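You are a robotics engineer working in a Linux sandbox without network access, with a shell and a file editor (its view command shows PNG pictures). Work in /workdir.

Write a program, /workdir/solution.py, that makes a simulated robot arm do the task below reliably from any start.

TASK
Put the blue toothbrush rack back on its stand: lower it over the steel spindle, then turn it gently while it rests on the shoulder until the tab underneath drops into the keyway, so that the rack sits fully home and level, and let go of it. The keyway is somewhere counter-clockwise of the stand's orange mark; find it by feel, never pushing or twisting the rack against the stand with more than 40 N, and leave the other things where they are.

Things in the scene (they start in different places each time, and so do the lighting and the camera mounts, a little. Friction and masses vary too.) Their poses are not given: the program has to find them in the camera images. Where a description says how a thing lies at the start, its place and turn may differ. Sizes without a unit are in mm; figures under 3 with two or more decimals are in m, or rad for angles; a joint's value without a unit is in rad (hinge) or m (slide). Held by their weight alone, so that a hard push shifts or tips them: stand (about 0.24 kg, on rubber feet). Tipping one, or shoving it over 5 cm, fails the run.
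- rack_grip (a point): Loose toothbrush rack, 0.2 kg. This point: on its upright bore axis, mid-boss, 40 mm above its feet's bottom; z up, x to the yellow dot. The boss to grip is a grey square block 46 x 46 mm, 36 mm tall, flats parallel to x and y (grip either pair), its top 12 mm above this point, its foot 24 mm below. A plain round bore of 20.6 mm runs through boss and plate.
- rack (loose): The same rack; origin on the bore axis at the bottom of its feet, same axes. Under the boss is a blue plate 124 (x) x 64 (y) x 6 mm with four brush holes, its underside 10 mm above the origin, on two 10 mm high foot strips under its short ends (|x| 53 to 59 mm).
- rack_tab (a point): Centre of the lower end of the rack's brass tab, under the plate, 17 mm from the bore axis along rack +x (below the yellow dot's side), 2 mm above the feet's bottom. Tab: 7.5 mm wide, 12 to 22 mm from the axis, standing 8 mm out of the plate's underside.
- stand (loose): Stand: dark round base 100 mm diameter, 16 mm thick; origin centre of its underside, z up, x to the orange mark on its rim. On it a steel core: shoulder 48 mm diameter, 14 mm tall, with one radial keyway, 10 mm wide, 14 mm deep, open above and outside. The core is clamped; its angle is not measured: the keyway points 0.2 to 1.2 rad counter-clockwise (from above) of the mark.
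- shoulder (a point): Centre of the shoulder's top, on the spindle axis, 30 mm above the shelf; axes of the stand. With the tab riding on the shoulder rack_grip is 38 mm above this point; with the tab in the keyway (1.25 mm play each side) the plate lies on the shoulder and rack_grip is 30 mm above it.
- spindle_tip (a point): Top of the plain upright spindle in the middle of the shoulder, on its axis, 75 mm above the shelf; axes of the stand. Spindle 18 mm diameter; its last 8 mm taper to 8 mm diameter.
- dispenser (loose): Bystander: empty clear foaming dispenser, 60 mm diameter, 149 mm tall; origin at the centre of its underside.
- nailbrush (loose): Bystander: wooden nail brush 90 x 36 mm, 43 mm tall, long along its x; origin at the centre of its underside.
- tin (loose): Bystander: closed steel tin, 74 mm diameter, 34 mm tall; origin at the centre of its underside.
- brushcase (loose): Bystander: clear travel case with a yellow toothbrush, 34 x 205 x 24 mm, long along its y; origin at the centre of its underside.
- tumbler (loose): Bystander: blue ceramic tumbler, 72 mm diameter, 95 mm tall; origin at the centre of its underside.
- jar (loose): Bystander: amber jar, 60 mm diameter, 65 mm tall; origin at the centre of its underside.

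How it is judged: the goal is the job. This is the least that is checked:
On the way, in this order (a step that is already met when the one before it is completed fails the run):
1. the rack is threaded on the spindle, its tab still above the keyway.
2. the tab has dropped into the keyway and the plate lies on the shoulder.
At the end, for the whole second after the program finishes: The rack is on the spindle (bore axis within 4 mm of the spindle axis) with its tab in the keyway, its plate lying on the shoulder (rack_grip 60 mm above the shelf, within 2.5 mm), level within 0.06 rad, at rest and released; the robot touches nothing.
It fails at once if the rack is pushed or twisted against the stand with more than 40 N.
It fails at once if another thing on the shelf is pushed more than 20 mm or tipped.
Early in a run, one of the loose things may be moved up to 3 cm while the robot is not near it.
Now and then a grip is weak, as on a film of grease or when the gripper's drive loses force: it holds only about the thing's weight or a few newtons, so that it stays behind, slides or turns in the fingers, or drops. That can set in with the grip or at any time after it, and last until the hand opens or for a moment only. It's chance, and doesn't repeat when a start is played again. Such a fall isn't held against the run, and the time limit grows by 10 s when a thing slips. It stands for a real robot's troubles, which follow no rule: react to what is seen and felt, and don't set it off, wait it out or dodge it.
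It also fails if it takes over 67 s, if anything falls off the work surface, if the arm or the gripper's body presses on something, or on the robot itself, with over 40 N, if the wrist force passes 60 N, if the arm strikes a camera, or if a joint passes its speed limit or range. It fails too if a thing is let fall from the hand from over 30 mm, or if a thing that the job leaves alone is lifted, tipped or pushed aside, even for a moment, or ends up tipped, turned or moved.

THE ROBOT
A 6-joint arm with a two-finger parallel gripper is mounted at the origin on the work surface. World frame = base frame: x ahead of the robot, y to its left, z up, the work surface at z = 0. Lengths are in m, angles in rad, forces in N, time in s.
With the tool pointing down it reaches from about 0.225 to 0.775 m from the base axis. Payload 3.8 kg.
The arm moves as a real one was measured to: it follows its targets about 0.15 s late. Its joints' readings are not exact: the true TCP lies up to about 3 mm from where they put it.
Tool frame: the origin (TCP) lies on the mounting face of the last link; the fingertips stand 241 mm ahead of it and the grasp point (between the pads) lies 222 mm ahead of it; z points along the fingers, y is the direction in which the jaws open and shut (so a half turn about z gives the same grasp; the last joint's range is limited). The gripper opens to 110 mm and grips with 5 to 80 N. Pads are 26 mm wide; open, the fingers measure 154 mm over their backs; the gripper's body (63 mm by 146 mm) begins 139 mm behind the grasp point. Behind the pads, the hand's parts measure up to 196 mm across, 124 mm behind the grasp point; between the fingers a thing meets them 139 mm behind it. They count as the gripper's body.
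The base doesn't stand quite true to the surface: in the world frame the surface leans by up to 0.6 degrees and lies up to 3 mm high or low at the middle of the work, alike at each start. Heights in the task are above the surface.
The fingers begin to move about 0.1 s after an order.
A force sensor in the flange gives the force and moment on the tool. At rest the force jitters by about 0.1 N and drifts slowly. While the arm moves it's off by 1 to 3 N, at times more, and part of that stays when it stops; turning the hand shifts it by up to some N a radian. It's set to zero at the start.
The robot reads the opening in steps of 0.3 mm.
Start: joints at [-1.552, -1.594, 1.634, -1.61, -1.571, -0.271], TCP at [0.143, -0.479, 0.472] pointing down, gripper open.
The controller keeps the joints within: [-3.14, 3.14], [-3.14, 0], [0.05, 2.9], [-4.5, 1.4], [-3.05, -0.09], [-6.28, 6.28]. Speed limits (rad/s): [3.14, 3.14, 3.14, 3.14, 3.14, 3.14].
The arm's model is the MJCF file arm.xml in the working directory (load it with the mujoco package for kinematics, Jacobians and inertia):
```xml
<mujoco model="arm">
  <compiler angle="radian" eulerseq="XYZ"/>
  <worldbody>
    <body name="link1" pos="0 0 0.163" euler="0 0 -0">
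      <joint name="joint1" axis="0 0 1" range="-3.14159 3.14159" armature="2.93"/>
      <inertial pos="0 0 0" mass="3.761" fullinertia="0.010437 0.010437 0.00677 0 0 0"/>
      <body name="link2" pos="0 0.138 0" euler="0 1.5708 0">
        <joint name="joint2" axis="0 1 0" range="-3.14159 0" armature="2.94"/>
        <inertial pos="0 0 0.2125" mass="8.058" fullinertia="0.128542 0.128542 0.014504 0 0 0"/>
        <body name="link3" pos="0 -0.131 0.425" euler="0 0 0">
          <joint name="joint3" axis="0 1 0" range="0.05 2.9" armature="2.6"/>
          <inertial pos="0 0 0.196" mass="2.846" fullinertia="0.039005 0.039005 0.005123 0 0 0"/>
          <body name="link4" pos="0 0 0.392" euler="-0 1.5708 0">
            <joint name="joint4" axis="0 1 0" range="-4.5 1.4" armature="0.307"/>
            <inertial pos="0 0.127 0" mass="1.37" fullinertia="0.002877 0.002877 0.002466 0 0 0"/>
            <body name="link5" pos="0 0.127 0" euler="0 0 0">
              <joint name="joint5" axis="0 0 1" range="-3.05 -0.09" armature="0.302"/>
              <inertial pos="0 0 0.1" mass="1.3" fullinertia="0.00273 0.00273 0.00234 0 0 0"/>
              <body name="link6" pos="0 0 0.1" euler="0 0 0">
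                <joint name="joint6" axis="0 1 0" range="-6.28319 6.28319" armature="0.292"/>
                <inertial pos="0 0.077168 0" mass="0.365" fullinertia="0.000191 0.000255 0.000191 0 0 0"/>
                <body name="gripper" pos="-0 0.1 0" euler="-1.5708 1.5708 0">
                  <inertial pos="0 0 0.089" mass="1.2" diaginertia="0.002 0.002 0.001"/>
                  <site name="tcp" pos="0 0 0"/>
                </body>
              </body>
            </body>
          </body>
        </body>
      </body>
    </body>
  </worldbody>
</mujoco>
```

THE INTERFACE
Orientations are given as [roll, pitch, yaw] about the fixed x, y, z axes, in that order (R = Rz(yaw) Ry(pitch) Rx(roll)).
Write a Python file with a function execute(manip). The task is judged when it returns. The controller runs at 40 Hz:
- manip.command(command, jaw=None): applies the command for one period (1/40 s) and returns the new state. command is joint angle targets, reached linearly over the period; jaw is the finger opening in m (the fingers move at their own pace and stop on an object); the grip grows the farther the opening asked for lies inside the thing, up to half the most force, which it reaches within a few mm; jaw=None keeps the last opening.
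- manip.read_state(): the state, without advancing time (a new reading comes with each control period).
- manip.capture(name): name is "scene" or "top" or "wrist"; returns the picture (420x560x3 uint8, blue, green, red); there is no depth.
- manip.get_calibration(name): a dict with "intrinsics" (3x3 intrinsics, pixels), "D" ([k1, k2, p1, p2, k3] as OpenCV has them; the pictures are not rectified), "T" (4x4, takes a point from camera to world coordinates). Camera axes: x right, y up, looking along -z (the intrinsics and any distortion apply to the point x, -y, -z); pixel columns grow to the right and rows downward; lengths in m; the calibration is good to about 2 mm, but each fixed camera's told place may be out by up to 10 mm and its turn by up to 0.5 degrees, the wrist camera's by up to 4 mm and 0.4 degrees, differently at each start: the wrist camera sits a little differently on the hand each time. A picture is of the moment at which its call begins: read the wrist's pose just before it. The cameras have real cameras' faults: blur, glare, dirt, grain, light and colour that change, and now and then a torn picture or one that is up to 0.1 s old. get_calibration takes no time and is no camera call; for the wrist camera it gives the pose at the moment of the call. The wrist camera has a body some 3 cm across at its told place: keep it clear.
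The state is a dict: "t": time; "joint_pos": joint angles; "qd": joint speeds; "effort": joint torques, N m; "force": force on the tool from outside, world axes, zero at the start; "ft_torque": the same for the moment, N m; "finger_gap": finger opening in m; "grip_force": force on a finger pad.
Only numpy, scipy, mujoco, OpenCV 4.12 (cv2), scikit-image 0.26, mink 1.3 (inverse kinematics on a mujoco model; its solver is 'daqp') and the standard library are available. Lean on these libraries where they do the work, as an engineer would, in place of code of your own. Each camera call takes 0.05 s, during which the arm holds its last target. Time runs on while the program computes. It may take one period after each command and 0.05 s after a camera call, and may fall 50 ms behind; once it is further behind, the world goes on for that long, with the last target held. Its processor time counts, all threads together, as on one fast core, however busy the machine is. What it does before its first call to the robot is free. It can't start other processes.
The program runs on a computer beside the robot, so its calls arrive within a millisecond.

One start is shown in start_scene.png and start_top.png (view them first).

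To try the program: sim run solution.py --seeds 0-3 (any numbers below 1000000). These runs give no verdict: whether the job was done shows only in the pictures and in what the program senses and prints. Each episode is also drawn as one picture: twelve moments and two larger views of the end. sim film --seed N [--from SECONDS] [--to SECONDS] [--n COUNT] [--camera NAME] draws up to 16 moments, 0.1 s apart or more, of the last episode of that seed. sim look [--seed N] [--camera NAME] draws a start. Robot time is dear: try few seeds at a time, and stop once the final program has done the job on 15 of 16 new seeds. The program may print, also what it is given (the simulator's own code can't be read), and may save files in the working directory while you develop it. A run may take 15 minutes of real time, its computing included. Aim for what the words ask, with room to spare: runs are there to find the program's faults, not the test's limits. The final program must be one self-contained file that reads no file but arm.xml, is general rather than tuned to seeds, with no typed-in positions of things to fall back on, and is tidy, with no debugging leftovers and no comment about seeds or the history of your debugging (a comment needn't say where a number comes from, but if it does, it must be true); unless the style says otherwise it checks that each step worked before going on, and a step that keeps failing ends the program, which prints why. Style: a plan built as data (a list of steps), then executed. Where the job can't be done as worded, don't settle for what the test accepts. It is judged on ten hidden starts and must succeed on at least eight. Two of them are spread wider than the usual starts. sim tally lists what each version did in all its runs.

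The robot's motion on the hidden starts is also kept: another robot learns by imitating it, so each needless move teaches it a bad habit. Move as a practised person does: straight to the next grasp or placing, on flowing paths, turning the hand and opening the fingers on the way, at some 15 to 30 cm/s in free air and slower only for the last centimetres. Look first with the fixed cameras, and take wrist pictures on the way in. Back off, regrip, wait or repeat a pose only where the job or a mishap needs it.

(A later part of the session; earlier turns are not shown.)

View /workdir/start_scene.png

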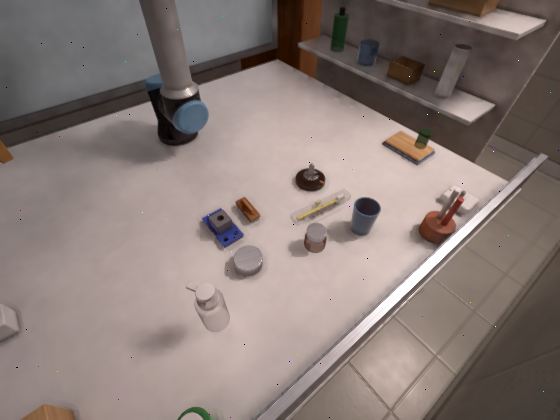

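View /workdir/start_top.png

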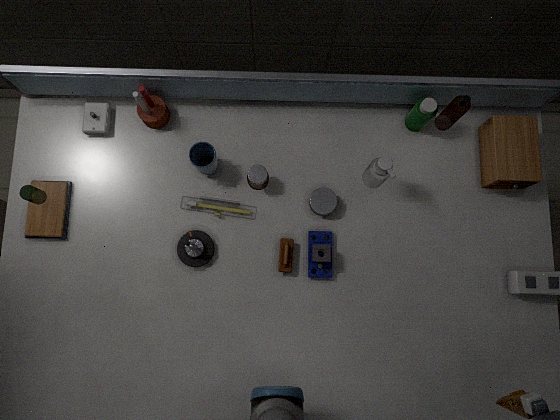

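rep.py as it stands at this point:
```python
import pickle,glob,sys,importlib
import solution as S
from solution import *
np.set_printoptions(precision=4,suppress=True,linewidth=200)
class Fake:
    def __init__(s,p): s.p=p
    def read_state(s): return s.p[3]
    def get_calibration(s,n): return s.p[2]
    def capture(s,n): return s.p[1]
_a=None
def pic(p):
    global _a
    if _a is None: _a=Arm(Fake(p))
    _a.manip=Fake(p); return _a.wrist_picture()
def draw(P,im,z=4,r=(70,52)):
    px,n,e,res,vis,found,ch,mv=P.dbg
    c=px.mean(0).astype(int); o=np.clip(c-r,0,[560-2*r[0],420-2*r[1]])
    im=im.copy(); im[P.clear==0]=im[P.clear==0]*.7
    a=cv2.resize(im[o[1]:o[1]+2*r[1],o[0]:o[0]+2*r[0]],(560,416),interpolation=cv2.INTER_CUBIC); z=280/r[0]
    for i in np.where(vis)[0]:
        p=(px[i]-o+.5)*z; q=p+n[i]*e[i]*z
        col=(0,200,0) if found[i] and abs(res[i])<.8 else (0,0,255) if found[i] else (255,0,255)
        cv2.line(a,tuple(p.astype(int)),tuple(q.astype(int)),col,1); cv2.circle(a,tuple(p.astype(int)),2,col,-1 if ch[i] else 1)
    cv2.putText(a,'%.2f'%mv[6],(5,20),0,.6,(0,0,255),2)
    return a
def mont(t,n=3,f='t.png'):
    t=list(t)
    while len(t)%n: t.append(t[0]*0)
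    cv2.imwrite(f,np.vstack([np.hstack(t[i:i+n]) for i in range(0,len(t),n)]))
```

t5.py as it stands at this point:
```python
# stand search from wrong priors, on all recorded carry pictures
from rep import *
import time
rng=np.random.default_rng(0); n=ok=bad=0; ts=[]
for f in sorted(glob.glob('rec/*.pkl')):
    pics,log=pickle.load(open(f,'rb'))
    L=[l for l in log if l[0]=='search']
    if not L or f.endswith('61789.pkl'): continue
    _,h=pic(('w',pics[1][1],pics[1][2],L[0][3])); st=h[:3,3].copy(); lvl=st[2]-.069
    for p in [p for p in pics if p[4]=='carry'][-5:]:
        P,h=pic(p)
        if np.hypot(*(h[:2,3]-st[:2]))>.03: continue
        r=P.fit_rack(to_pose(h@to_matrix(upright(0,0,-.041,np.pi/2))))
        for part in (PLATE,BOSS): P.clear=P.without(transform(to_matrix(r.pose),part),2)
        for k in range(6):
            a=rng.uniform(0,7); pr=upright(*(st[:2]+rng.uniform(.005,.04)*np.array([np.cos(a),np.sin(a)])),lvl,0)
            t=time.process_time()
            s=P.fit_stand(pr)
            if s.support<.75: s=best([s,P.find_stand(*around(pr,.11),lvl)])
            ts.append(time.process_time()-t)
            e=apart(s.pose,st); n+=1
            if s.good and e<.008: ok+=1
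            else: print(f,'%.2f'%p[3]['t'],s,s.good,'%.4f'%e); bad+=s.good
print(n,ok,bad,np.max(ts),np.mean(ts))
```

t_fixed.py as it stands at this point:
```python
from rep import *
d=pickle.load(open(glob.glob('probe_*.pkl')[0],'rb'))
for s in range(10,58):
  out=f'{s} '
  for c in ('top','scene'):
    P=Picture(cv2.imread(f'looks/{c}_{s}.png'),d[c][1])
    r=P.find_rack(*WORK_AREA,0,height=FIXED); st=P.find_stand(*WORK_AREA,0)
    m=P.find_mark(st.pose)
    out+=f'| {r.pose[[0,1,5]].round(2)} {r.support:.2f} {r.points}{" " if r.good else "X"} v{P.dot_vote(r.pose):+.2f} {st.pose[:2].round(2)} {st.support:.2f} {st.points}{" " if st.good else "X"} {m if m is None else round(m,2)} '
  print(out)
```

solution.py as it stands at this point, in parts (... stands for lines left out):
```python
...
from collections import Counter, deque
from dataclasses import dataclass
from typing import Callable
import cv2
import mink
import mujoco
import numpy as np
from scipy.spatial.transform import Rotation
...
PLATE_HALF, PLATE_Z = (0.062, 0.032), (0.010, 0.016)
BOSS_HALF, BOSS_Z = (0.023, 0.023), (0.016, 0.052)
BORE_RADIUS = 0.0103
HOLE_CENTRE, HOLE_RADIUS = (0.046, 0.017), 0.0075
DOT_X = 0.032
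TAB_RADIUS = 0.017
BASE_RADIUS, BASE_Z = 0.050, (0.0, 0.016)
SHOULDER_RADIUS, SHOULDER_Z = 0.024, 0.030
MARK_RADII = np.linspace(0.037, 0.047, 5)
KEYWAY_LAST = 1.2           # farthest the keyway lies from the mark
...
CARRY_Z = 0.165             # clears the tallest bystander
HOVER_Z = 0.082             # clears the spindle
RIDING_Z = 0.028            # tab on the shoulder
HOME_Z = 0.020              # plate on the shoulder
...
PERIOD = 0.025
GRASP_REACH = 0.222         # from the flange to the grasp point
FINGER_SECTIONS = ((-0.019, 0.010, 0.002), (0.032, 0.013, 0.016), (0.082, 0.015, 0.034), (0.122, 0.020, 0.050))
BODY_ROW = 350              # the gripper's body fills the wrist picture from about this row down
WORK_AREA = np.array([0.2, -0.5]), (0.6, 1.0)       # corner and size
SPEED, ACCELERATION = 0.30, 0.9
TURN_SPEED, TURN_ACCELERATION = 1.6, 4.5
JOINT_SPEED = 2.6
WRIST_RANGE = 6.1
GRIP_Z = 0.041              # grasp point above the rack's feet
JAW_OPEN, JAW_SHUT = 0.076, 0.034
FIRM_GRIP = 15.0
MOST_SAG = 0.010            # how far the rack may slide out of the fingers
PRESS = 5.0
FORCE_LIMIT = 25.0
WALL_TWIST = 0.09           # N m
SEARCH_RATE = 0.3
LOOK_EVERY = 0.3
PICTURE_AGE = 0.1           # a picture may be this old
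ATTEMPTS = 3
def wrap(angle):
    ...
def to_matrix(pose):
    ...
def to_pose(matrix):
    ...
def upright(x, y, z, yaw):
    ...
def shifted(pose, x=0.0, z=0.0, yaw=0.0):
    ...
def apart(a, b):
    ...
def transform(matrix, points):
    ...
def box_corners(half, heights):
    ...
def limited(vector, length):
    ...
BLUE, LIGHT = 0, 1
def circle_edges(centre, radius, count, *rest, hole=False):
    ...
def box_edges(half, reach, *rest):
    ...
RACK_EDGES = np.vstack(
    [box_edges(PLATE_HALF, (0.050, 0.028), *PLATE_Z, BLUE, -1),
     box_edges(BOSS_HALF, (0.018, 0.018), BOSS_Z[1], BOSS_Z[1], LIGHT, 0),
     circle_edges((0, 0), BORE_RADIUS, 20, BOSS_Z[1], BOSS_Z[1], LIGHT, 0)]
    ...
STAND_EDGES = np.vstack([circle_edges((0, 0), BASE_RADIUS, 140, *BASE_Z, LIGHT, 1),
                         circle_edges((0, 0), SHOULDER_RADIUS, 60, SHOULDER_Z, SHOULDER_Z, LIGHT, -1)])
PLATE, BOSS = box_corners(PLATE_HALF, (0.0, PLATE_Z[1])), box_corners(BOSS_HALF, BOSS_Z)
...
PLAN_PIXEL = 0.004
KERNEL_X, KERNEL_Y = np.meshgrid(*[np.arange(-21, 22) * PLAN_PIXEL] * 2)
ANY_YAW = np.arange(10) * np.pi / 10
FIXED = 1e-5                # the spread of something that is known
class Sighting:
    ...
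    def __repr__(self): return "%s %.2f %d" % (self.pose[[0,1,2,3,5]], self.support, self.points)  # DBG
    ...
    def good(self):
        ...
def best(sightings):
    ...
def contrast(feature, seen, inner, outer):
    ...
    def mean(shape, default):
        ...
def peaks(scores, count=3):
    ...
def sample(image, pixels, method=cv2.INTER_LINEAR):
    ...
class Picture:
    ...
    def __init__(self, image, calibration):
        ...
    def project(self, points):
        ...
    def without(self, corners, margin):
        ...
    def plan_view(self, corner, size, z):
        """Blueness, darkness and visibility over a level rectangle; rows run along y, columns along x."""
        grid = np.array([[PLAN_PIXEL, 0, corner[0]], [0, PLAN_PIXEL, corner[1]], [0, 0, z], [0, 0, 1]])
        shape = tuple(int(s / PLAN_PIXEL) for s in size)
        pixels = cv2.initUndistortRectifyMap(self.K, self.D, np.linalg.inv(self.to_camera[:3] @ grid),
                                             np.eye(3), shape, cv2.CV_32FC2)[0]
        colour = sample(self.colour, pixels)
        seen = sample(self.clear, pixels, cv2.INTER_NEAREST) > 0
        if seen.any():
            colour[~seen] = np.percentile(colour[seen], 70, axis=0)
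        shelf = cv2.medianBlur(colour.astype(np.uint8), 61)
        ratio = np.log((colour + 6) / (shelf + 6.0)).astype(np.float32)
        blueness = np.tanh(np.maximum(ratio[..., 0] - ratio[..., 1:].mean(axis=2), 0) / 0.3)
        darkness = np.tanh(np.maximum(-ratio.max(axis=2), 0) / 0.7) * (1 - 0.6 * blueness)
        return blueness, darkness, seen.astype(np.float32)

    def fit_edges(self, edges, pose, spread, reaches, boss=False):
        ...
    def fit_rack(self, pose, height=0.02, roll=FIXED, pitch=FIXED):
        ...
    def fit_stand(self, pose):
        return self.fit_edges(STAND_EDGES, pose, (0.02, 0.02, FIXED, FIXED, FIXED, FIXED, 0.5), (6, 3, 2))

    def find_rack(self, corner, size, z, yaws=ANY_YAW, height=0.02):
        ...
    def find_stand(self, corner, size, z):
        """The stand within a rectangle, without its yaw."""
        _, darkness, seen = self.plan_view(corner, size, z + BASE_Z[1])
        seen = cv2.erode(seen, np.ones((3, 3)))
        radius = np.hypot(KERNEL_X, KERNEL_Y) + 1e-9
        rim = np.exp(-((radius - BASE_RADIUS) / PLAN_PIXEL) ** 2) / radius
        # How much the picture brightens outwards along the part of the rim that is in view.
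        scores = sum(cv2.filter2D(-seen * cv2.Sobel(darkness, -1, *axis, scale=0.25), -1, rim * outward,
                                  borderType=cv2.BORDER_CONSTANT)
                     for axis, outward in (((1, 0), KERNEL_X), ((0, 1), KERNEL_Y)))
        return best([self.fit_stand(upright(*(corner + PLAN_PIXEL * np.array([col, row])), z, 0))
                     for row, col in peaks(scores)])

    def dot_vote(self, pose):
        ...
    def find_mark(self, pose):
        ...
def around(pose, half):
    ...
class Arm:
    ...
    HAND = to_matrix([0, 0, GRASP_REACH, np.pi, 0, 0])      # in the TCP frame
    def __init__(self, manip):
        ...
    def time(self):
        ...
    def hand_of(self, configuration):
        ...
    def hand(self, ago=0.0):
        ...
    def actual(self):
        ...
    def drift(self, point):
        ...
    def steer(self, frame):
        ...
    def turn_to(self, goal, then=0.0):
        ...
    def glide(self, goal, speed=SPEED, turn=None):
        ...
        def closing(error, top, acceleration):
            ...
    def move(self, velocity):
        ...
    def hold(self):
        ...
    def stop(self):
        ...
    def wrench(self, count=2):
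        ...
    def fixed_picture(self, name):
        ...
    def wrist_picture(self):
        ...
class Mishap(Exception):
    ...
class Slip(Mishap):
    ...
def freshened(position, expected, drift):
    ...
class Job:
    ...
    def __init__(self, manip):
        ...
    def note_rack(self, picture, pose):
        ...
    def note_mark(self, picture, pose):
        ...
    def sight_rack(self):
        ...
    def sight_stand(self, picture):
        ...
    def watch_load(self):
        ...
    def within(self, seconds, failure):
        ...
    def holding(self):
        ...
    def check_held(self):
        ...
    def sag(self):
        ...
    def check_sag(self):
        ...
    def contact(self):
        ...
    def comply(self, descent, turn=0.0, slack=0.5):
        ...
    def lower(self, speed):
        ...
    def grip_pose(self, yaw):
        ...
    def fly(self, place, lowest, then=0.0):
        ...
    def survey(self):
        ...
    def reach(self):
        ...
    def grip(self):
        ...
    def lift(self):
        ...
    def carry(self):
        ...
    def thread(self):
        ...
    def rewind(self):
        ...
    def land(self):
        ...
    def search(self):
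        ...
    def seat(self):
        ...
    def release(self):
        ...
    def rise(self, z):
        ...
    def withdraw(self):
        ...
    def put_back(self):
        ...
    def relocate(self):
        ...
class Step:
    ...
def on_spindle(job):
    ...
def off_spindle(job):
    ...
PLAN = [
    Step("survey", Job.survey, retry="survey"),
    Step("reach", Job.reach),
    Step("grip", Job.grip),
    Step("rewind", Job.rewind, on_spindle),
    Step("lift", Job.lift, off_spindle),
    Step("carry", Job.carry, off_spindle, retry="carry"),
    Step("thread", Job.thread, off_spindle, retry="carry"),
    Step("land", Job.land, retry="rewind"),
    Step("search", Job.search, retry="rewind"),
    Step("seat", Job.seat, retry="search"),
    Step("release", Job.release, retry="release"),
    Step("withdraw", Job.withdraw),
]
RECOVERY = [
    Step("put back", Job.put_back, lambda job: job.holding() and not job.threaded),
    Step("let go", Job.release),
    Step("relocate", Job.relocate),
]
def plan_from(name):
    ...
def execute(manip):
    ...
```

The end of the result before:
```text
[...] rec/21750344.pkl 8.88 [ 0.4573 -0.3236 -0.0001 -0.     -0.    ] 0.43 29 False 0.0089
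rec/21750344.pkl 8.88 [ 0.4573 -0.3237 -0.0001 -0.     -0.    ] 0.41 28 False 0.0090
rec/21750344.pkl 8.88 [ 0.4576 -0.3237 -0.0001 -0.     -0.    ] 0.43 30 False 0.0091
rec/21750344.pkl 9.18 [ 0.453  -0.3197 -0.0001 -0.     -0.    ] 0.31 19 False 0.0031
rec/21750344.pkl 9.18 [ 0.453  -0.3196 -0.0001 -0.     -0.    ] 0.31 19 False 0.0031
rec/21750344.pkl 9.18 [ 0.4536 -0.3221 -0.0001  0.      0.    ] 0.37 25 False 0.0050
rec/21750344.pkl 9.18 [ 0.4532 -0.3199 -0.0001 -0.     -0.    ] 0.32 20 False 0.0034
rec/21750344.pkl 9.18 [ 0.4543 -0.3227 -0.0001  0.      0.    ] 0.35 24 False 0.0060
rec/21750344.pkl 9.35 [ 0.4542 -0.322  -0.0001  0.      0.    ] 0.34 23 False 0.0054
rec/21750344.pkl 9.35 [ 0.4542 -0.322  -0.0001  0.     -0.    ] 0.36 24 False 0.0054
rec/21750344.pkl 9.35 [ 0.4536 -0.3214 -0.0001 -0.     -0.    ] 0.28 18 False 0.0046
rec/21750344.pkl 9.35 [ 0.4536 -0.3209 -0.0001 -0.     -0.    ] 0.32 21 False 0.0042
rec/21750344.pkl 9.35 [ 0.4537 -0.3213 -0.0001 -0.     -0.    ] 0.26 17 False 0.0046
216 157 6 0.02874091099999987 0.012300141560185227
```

```bash
cd /workdir; cat > t6.py <<'E'
from rep import *
T=[]
for f,t,st in (('21750344',9.35,(.450,-.319)),('21720903',5.58,(.5735,.103)),('21721164',7.88,(.4815,-.2713))):
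    pics,log=pickle.load(open(f'rec/{f}.pkl','rb'))
    p=min(pics,key=lambda p:abs(p[3]['t']-t)); P,h=pic(p)
    r=P.fit_rack(to_pose(h@to_matrix(upright(0,0,-.041,np.pi/2))))
    for part in (PLATE,BOSS): P.clear=P.without(transform(to_matrix(r.pose),part),2)
    pk=S.peaks
    def spy(sc,count=3):
        global SC; SC=sc; r=pk(sc); print([ (np.array([c,r_])*4-110,sc[r_,c]) for r_,c in r]); return r
    S.peaks=spy
    print(P.find_stand(*around(np.array(st),.11),0)); S.peaks=pk
    b,d,s=P.plan_view(*around(np.array(st),.11),.016)
    g=lambda a: cv2.cvtColor(cv2.resize(np.clip(a*255,0,255).astype(np.uint8),(560,416),interpolation=0),8)
    T+=[draw(P,p[1]),g((d*.8+.2)*s),g(SC/SC.max())]
mont(T)
E
python t6.py
```

View /workdir/t.png

```text
[(array([10, -6]), np.float32(12.77799)), (array([ 34, -18]), np.float32(9.5391035))]
[ 0.4543 -0.322   0.      0.     -0.    ] 0.31 21
[(array([2, 6]), np.float32(20.197117))]
[ 0.5734  0.1027  0.     -0.     -0.    ] 0.84 47
[(array([ 2, -6]), np.float32(20.244864))]
[ 0.4814 -0.2715  0.      0.      0.    ] 0.97 57
```

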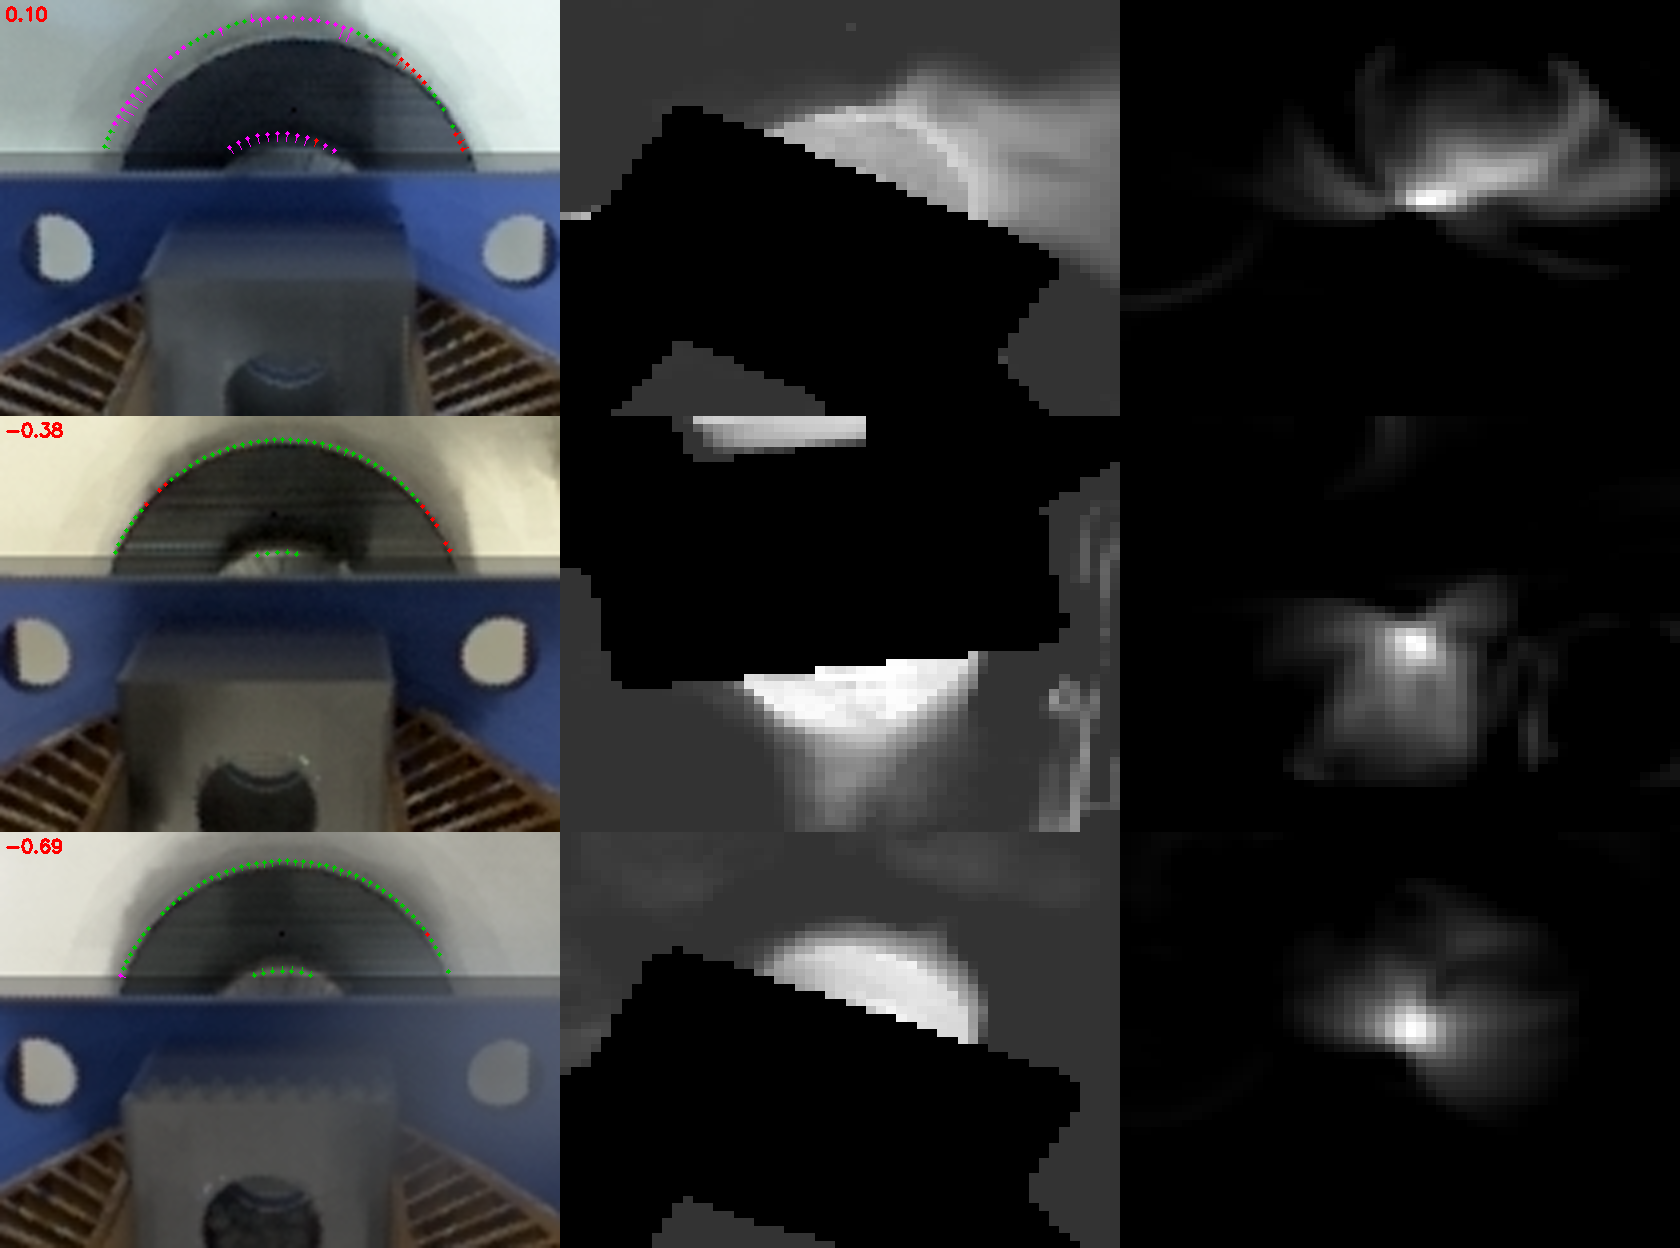

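```bash
cd /workdir; python - <<'E'
s=open('solution.py').read()
def rp(a,b):
    global s
    assert a in s,a
    s=s.replace(a,b)
rp('''        darkness = np.tanh(np.maximum(-ratio.max(axis=2), 0) / 0.7) * (1 - 0.6 * blueness)
        return blueness, darkness, seen''','''        return blueness, np.log(colour.max(axis=2) + 6), seen''')
rp("Blueness, darkness and","Blueness, brightness and")
rp("_, darkness, seen = self","_, brightness, seen = self")
rp('''        scores = sum(cv2.filter2D(-seen * cv2.Sobel(darkness, -1, *axis, scale=0.25), -1, rim * outward,
                                  borderType=cv2.BORDER_CONSTANT)
                     for axis, outward in (((1, 0), KERNEL_X), ((0, 1), KERNEL_Y)))
''','''        slopes = np.gradient(brightness)
        weight = seen / np.maximum(np.hypot(*slopes), 0.3)
        scores = sum(cv2.filter2D(weight * slope, -1, rim * outward, borderType=cv2.BORDER_CONSTANT)
                     for slope, outward in zip(slopes, (KERNEL_Y, KERNEL_X)))
''')
rp("FIXED, 0.5), (6, 3, 2))","FIXED, 0.5), (10, 6, 3, 2))")
open('solution.py','w').write(s)
E
python t5.py | tail -40; python t_fixed.py >tf.txt; grep  "X\|None" tf.txt; cut -c48-80 tf.txt | paste - - -
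```

```text
rec/21677396.pkl 5.88 [ 0.5419  0.3239 -0.0016 -0.      0.    ] 0.74 118 True 0.0119
rec/21677396.pkl 5.88 [ 0.5419  0.3239 -0.0016 -0.      0.    ] 0.74 119 True 0.0119
rec/21677396.pkl 5.88 [ 0.5419  0.3239 -0.0016 -0.      0.    ] 0.77 123 True 0.0119
rec/21677396.pkl 5.88 [ 0.5419  0.3239 -0.0016 -0.      0.    ] 0.72 116 True 0.0119
rec/21677396.pkl 5.88 [ 0.5419  0.3239 -0.0016 -0.     -0.    ] 0.75 120 True 0.0119
rec/21677396.pkl 5.88 [ 0.5419  0.3239 -0.0016 -0.     -0.    ] 0.74 118 True 0.0119
rec/21750344.pkl 8.88 [ 0.4568 -0.3234 -0.0001 -0.     -0.    ] 0.41 27 False 0.0084
rec/21750344.pkl 8.88 [ 0.4536 -0.322  -0.0001 -0.     -0.    ] 0.40 25 False 0.0050
rec/21750344.pkl 8.88 [ 0.4566 -0.3231 -0.0001 -0.     -0.    ] 0.40 26 False 0.0079
rec/21750344.pkl 8.88 [ 0.4561 -0.3225 -0.0001 -0.     -0.    ] 0.31 20 False 0.0072
216 206 6 0.031320055000000124 0.013682355412036992
45 | [0.59 0.23 0.42] 0.90 181  v+0.40 [ 0.39 -0.19] 0.95 191  0.1 | [0.57 0.21 0.38] 0.88 175  v+0.22 [ 0.37 -0.2 ] 0.92 183  None 
57 | [0.41 0.25 0.05] 0.94 196  v-0.80 [ 0.5  -0.33] 0.99 198  0.21 | [0.74 0.04 2.44] 0.27 44X v+0.13 [ 0.5  -0.35] 0.95 190  0.25 
0.27] 0.86 172  0.39 | [0.46 0.09	0.27] 0.98 196  -0.37 | [0.4  0.2	 0.27] 0.97 195  -0.39 | [ 0.51 -
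 0.26] 0.87 174  -0.45 | [ 0.43 -	 0.11] 0.95 191  0.22 | [ 0.42 -0	0.29] 0.81 161  -0.13 | [0.48 0.3
 0.06] 0.97 195  0.25 | [ 0.38 -0	0.21] 0.93 185  0.09 | [0.46 0.19	 0.28] 0.94 189  0.11 | [ 0.41 -0
 0.17] 0.89 177  0.04 | [ 0.47 -0	 0.23] 0.96 192  0.47 | [ 0.41 -0	9 -0.04] 0.92 184  -0.4 | [ 0.58 
 0.26] 0.90 179  0.36 | [ 0.5  -0	0.12] 0.82 164  -0.29 | [0.41 0.2	 0.29] 0.89 178  -0.4 | [ 0.39 -0
0.32] 0.93 185  0.3 | [0.48 0.11 	0.26] 0.98 196  -0.35 | [0.44 0.0	 0.24] 0.93 186  -0.31 | [ 0.5  -
0.3 ] 0.95 191  0.46 | [0.42 0.38	0.27] 0.94 188  -0.09 | [0.49 0.1	0.07] 0.90 180  -0.38 | [0.5  0.2
 0.25] 0.97 194  -0.43 | [ 0.42 -	 0.13] 0.83 167  0.19 | [ 0.56 -0	 0.21] 0.86 172  0.04 | [ 0.53 -0
0.21] 0.94 189  0.23 | [0.38 0.28	 0.09] 0.97 195  0.43 | [ 0.53 -0	0.13] 0.97 194  0.36 | [0.58 0.17
 0.29] 0.86 173  -0.39 | [ 0.52 -	0.31] 0.86 173  -0.02 | [0.5  0.1	 0.31] 0.95 190  -0.28 | [ 0.51 -
 0.17] 0.90 180  -0.13 | [ 0.5  -	0.2 ] 0.94 188  0.12 | [0.43 0.35	0.05] 0.98 196  0.28 | [0.53 0.29
0.29] 0.96 193  -0.24 | [0.49 0.0	0.24] 0.94 189  -0.16 | [0.54 0.1	0.19] 0.95 191  0.1 | [0.57 0.21 
0.14] 0.94 187  0.29 | [0.44 0.11	0.34] 0.95 191  0.38 | [0.64 0.09	0.27] 0.92 183  0.01 | [0.51 0.18
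0.18] 0.96 193  0.52 | [0.58 0.16	0.24] 0.92 184  0.05 | [0.56 0.11	 0.16] 0.94 189  0.28 | [ 0.55 -0
 0.18] 0.97 195  -0.51 | [ 0.6  -	 0.24] 0.95 191  0.19 | [ 0.45 -0	 0.12] 0.97 194  -0.34 | [ 0.38 -
 0.33] 0.93 186  0.44 | [ 0.56 -0	0.22] 0.93 186  -0.13 | [0.47 0.1	0.33] 0.99 198  0.21 | [0.74 0.04
```

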